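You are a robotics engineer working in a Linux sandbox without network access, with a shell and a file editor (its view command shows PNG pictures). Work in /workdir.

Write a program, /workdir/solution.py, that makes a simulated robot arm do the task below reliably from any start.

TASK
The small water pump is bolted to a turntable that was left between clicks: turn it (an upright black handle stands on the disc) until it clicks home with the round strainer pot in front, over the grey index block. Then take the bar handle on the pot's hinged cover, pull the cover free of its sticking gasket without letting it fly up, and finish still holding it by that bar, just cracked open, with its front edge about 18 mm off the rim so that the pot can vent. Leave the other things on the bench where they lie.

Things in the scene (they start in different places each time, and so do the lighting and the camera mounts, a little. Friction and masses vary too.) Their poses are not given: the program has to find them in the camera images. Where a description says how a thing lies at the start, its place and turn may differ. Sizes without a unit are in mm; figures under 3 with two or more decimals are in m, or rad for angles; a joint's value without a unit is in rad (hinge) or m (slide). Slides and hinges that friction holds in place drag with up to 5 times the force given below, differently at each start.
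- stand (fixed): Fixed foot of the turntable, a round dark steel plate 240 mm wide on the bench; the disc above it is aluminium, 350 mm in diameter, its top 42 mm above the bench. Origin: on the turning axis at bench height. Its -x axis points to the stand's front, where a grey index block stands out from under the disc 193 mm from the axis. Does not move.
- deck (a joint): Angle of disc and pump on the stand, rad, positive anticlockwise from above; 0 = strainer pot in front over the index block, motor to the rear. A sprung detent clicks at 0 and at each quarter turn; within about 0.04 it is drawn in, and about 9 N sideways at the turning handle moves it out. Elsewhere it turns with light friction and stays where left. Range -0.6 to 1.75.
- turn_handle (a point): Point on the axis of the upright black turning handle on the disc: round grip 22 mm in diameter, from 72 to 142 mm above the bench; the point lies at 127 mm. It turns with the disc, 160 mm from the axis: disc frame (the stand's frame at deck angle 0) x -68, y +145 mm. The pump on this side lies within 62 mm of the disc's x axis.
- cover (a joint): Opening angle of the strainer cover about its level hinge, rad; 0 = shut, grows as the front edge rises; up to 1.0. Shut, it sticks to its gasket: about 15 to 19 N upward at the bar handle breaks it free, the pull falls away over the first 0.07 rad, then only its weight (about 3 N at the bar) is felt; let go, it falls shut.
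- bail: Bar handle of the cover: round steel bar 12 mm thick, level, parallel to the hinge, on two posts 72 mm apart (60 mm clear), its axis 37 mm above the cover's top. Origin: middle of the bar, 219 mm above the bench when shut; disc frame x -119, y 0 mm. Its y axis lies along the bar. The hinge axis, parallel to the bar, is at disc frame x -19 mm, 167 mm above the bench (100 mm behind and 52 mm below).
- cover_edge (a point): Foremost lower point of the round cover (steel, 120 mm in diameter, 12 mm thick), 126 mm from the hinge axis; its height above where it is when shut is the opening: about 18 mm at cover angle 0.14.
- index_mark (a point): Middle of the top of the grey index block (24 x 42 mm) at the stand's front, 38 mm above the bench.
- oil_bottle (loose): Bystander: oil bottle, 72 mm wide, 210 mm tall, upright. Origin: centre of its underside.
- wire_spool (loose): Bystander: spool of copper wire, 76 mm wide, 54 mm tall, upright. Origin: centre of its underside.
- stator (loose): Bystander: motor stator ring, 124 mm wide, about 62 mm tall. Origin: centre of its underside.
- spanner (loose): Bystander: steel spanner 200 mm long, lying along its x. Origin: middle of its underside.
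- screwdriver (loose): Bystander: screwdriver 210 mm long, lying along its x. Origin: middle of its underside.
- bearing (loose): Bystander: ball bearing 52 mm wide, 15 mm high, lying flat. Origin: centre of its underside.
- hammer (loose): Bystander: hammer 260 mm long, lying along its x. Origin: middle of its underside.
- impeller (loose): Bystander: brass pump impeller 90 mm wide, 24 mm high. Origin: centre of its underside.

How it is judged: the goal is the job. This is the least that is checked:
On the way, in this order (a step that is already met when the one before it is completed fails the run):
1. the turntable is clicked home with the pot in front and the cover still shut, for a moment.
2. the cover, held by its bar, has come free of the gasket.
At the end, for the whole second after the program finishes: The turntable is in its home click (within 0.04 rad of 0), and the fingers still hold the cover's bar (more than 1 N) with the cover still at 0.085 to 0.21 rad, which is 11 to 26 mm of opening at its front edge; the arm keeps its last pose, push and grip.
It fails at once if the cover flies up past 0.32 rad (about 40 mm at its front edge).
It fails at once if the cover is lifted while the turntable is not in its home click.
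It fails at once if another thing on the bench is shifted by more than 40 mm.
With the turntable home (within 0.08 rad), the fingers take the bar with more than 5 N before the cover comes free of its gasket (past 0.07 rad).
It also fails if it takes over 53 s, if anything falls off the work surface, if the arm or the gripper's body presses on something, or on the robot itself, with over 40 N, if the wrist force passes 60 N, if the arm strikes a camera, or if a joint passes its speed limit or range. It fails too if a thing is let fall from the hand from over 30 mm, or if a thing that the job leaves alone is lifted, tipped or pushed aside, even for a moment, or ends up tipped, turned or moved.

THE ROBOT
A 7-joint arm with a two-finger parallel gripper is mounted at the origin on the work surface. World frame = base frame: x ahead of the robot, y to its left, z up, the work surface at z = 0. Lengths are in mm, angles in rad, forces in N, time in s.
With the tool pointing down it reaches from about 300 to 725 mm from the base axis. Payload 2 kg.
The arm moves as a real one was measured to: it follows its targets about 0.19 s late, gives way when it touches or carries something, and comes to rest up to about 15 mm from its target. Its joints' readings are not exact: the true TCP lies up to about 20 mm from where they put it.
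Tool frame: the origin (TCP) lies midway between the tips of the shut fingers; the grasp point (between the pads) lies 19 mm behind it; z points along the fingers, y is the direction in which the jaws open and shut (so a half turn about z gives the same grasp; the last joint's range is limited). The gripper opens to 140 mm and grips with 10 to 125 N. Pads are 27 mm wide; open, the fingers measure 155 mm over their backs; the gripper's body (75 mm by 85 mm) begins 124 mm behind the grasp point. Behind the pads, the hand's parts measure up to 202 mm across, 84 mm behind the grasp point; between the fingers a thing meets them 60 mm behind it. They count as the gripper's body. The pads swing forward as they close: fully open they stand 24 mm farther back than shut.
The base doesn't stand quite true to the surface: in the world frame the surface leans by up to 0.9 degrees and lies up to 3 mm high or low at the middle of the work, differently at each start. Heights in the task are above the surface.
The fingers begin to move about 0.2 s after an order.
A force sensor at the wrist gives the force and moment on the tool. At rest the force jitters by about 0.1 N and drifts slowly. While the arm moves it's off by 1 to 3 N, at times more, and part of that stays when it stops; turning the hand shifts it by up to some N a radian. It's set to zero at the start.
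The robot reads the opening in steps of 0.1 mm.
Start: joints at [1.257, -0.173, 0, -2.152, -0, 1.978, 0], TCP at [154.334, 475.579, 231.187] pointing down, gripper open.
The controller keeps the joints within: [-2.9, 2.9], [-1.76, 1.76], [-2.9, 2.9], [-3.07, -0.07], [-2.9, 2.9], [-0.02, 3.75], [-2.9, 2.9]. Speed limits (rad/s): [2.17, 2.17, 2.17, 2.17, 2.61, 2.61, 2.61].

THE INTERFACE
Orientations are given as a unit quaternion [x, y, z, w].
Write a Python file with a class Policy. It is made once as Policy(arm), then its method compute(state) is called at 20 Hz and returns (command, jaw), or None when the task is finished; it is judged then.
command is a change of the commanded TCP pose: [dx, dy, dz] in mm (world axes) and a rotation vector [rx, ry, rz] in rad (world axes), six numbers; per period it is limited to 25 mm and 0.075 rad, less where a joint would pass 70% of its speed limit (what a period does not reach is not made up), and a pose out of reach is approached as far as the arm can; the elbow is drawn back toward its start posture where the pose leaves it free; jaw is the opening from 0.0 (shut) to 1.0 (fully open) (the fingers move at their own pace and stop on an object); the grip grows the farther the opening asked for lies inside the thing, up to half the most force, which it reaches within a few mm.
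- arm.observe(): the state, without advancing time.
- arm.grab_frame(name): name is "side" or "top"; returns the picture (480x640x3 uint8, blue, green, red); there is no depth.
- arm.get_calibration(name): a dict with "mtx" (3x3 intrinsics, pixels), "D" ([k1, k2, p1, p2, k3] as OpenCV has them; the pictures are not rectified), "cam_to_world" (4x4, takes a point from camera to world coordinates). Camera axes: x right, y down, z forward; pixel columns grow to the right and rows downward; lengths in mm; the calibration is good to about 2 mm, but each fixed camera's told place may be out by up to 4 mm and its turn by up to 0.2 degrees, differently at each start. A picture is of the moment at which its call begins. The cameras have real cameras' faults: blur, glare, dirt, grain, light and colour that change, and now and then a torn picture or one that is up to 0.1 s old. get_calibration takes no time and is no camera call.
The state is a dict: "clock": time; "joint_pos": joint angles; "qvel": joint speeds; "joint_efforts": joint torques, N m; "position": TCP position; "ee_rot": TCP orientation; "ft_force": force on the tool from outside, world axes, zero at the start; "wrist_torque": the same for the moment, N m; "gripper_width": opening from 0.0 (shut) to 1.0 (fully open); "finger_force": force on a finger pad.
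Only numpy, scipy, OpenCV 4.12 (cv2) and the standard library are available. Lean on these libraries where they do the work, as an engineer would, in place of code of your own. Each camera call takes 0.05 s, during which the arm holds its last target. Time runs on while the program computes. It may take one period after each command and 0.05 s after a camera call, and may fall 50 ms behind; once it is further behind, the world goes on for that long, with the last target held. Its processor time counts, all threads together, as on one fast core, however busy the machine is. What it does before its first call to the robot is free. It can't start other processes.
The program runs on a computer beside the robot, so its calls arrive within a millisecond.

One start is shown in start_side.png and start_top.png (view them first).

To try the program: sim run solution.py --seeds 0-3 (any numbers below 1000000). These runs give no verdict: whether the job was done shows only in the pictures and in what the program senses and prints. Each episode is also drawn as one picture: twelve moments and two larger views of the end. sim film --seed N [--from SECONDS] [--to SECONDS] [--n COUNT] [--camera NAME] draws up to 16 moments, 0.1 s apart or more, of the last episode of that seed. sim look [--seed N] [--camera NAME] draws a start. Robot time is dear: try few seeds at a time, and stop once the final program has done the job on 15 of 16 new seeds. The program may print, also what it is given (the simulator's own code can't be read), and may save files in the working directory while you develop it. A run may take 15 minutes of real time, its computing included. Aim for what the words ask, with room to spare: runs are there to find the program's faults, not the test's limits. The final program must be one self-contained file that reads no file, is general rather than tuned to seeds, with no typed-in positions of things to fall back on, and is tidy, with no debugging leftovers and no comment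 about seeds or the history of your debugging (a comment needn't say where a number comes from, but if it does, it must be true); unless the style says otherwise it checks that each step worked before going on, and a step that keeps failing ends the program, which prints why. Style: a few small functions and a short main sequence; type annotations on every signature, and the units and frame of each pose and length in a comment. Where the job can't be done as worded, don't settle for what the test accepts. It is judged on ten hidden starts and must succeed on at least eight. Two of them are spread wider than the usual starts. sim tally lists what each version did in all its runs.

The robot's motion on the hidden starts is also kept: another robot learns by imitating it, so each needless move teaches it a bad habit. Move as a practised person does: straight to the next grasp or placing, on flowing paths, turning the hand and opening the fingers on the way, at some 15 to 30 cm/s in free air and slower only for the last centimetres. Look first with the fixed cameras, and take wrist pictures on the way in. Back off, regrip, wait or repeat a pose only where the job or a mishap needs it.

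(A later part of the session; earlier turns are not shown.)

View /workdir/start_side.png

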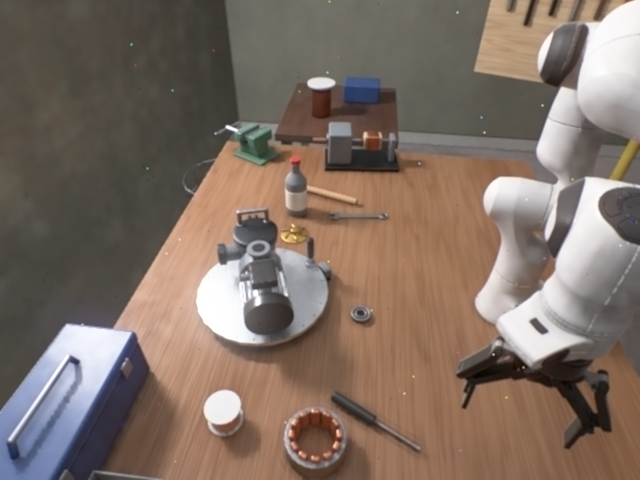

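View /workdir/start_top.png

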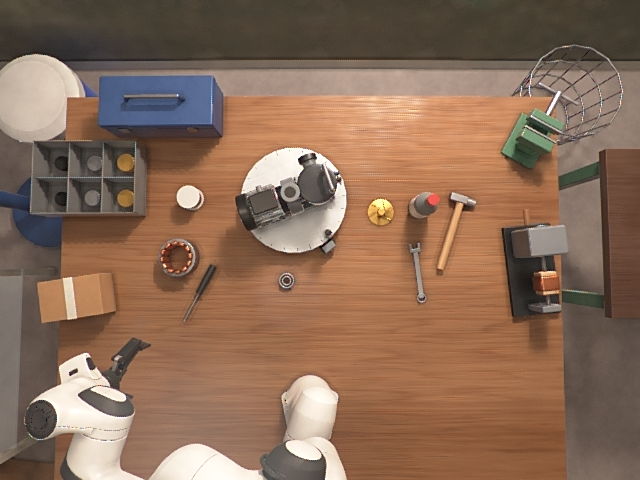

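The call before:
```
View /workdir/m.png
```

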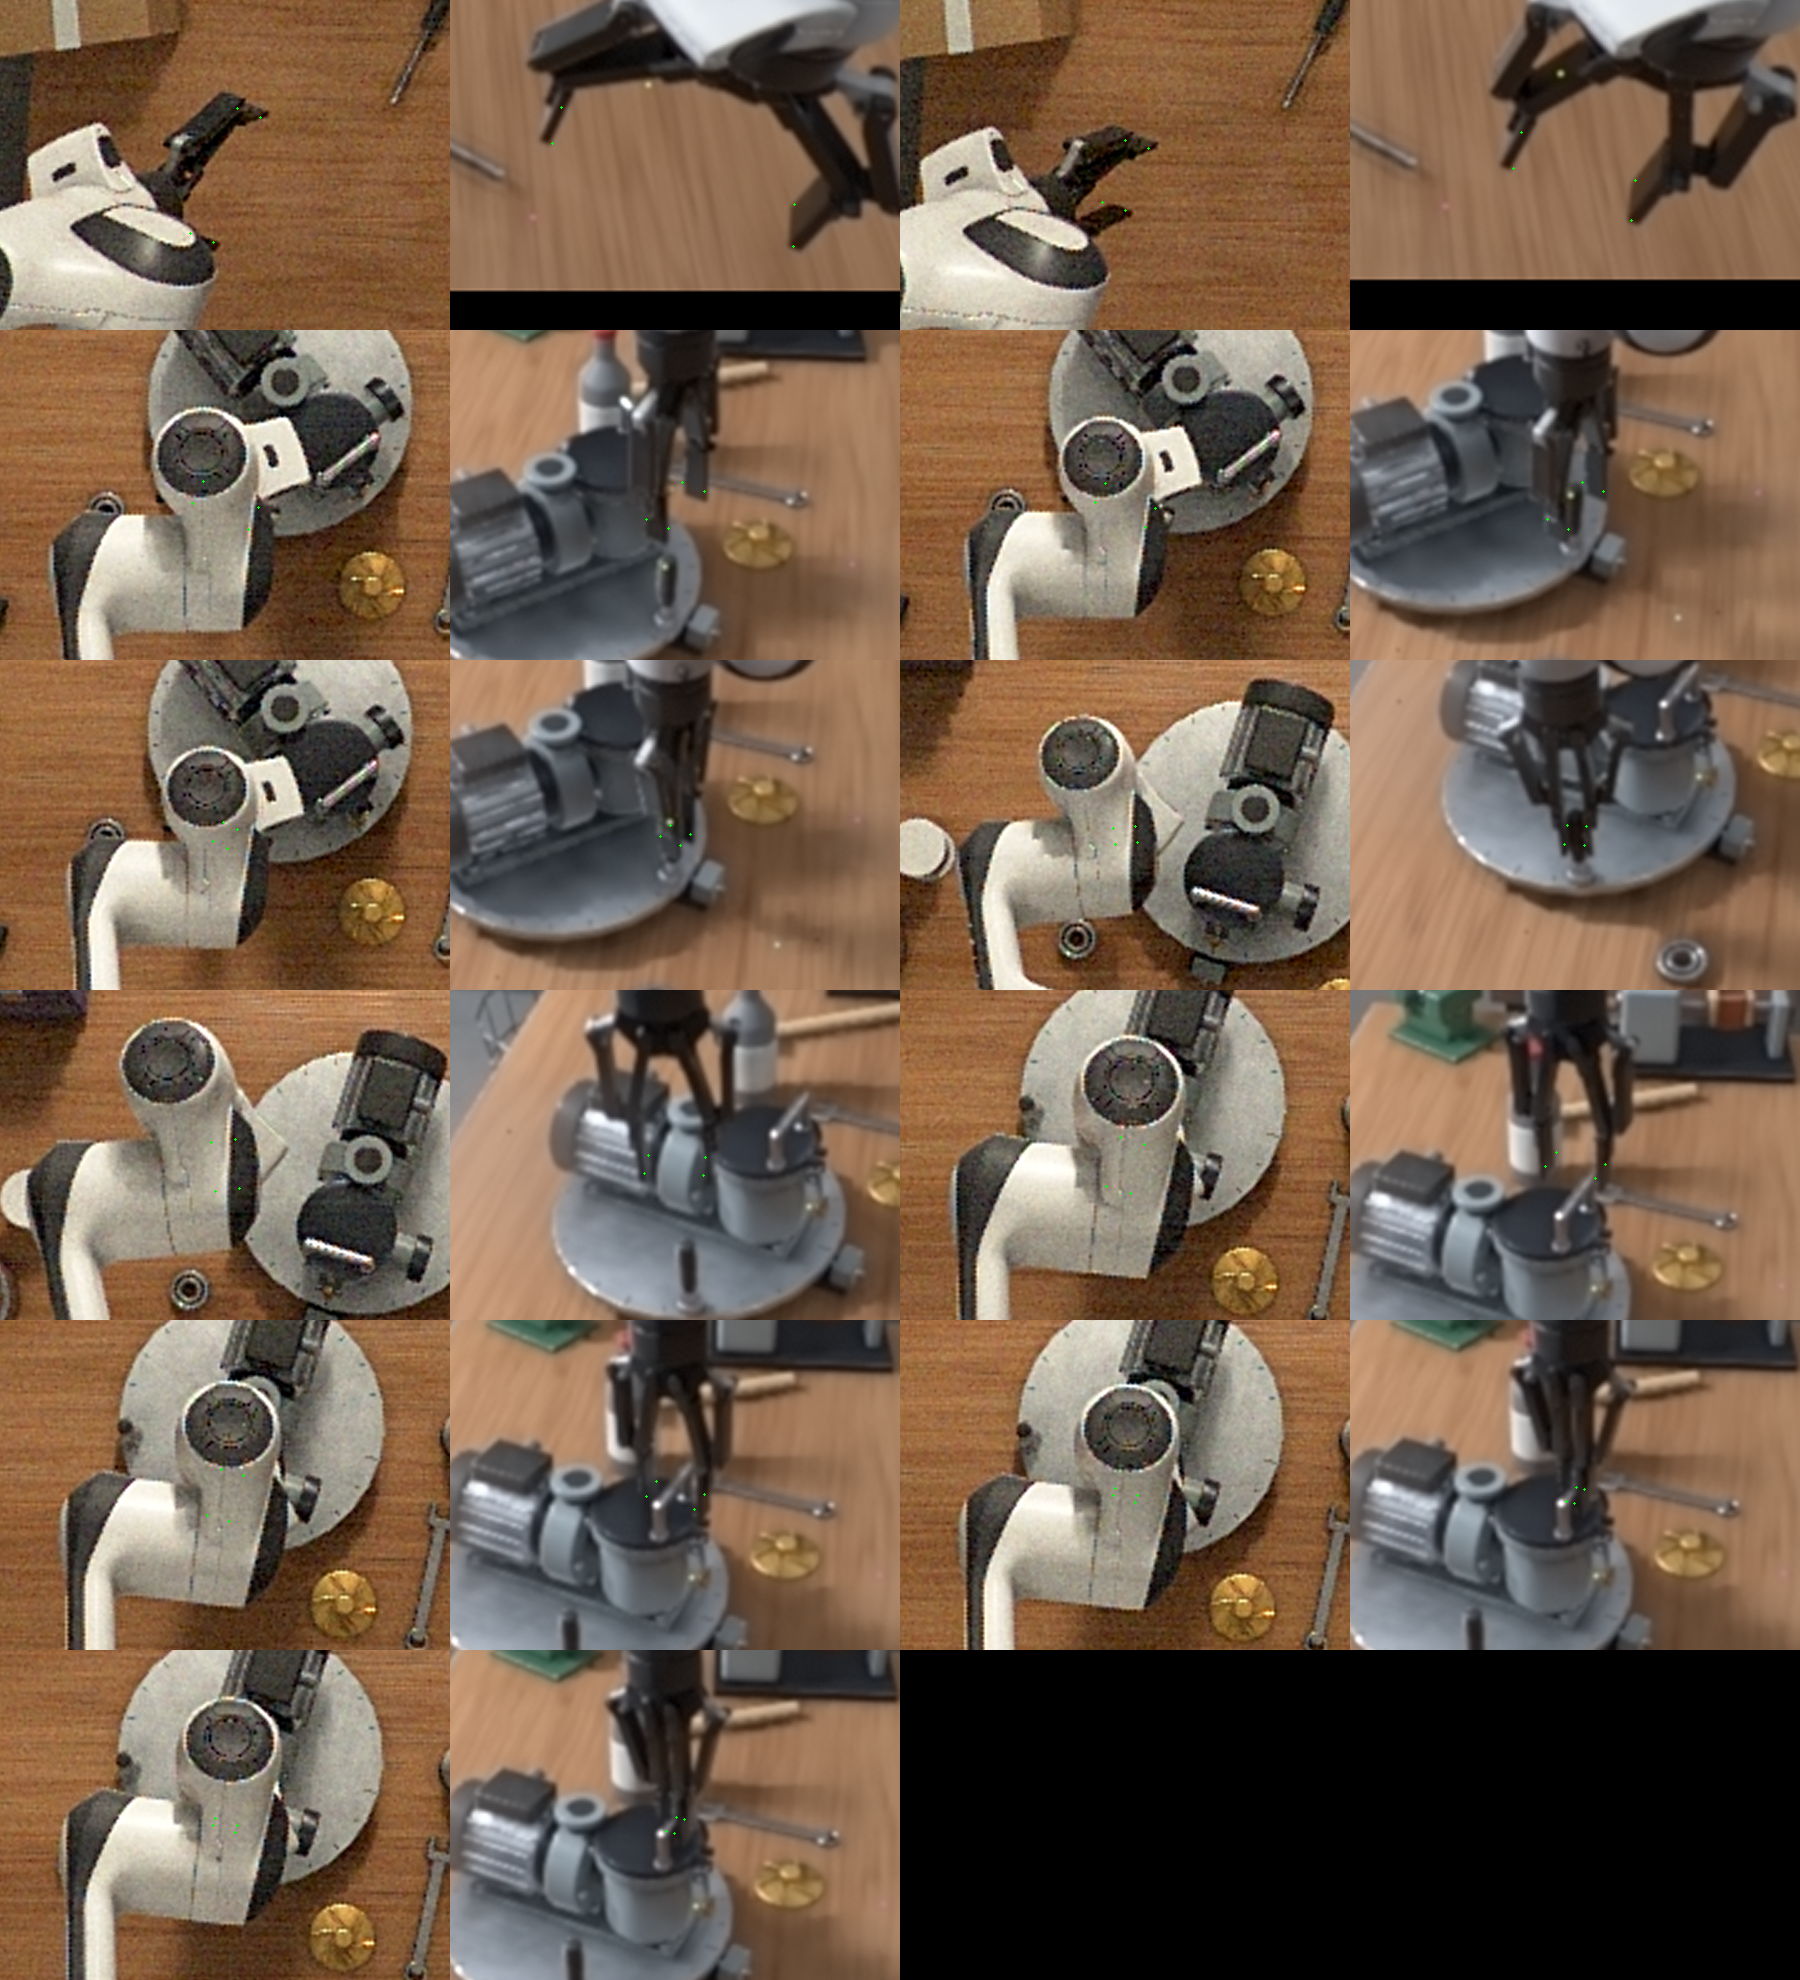

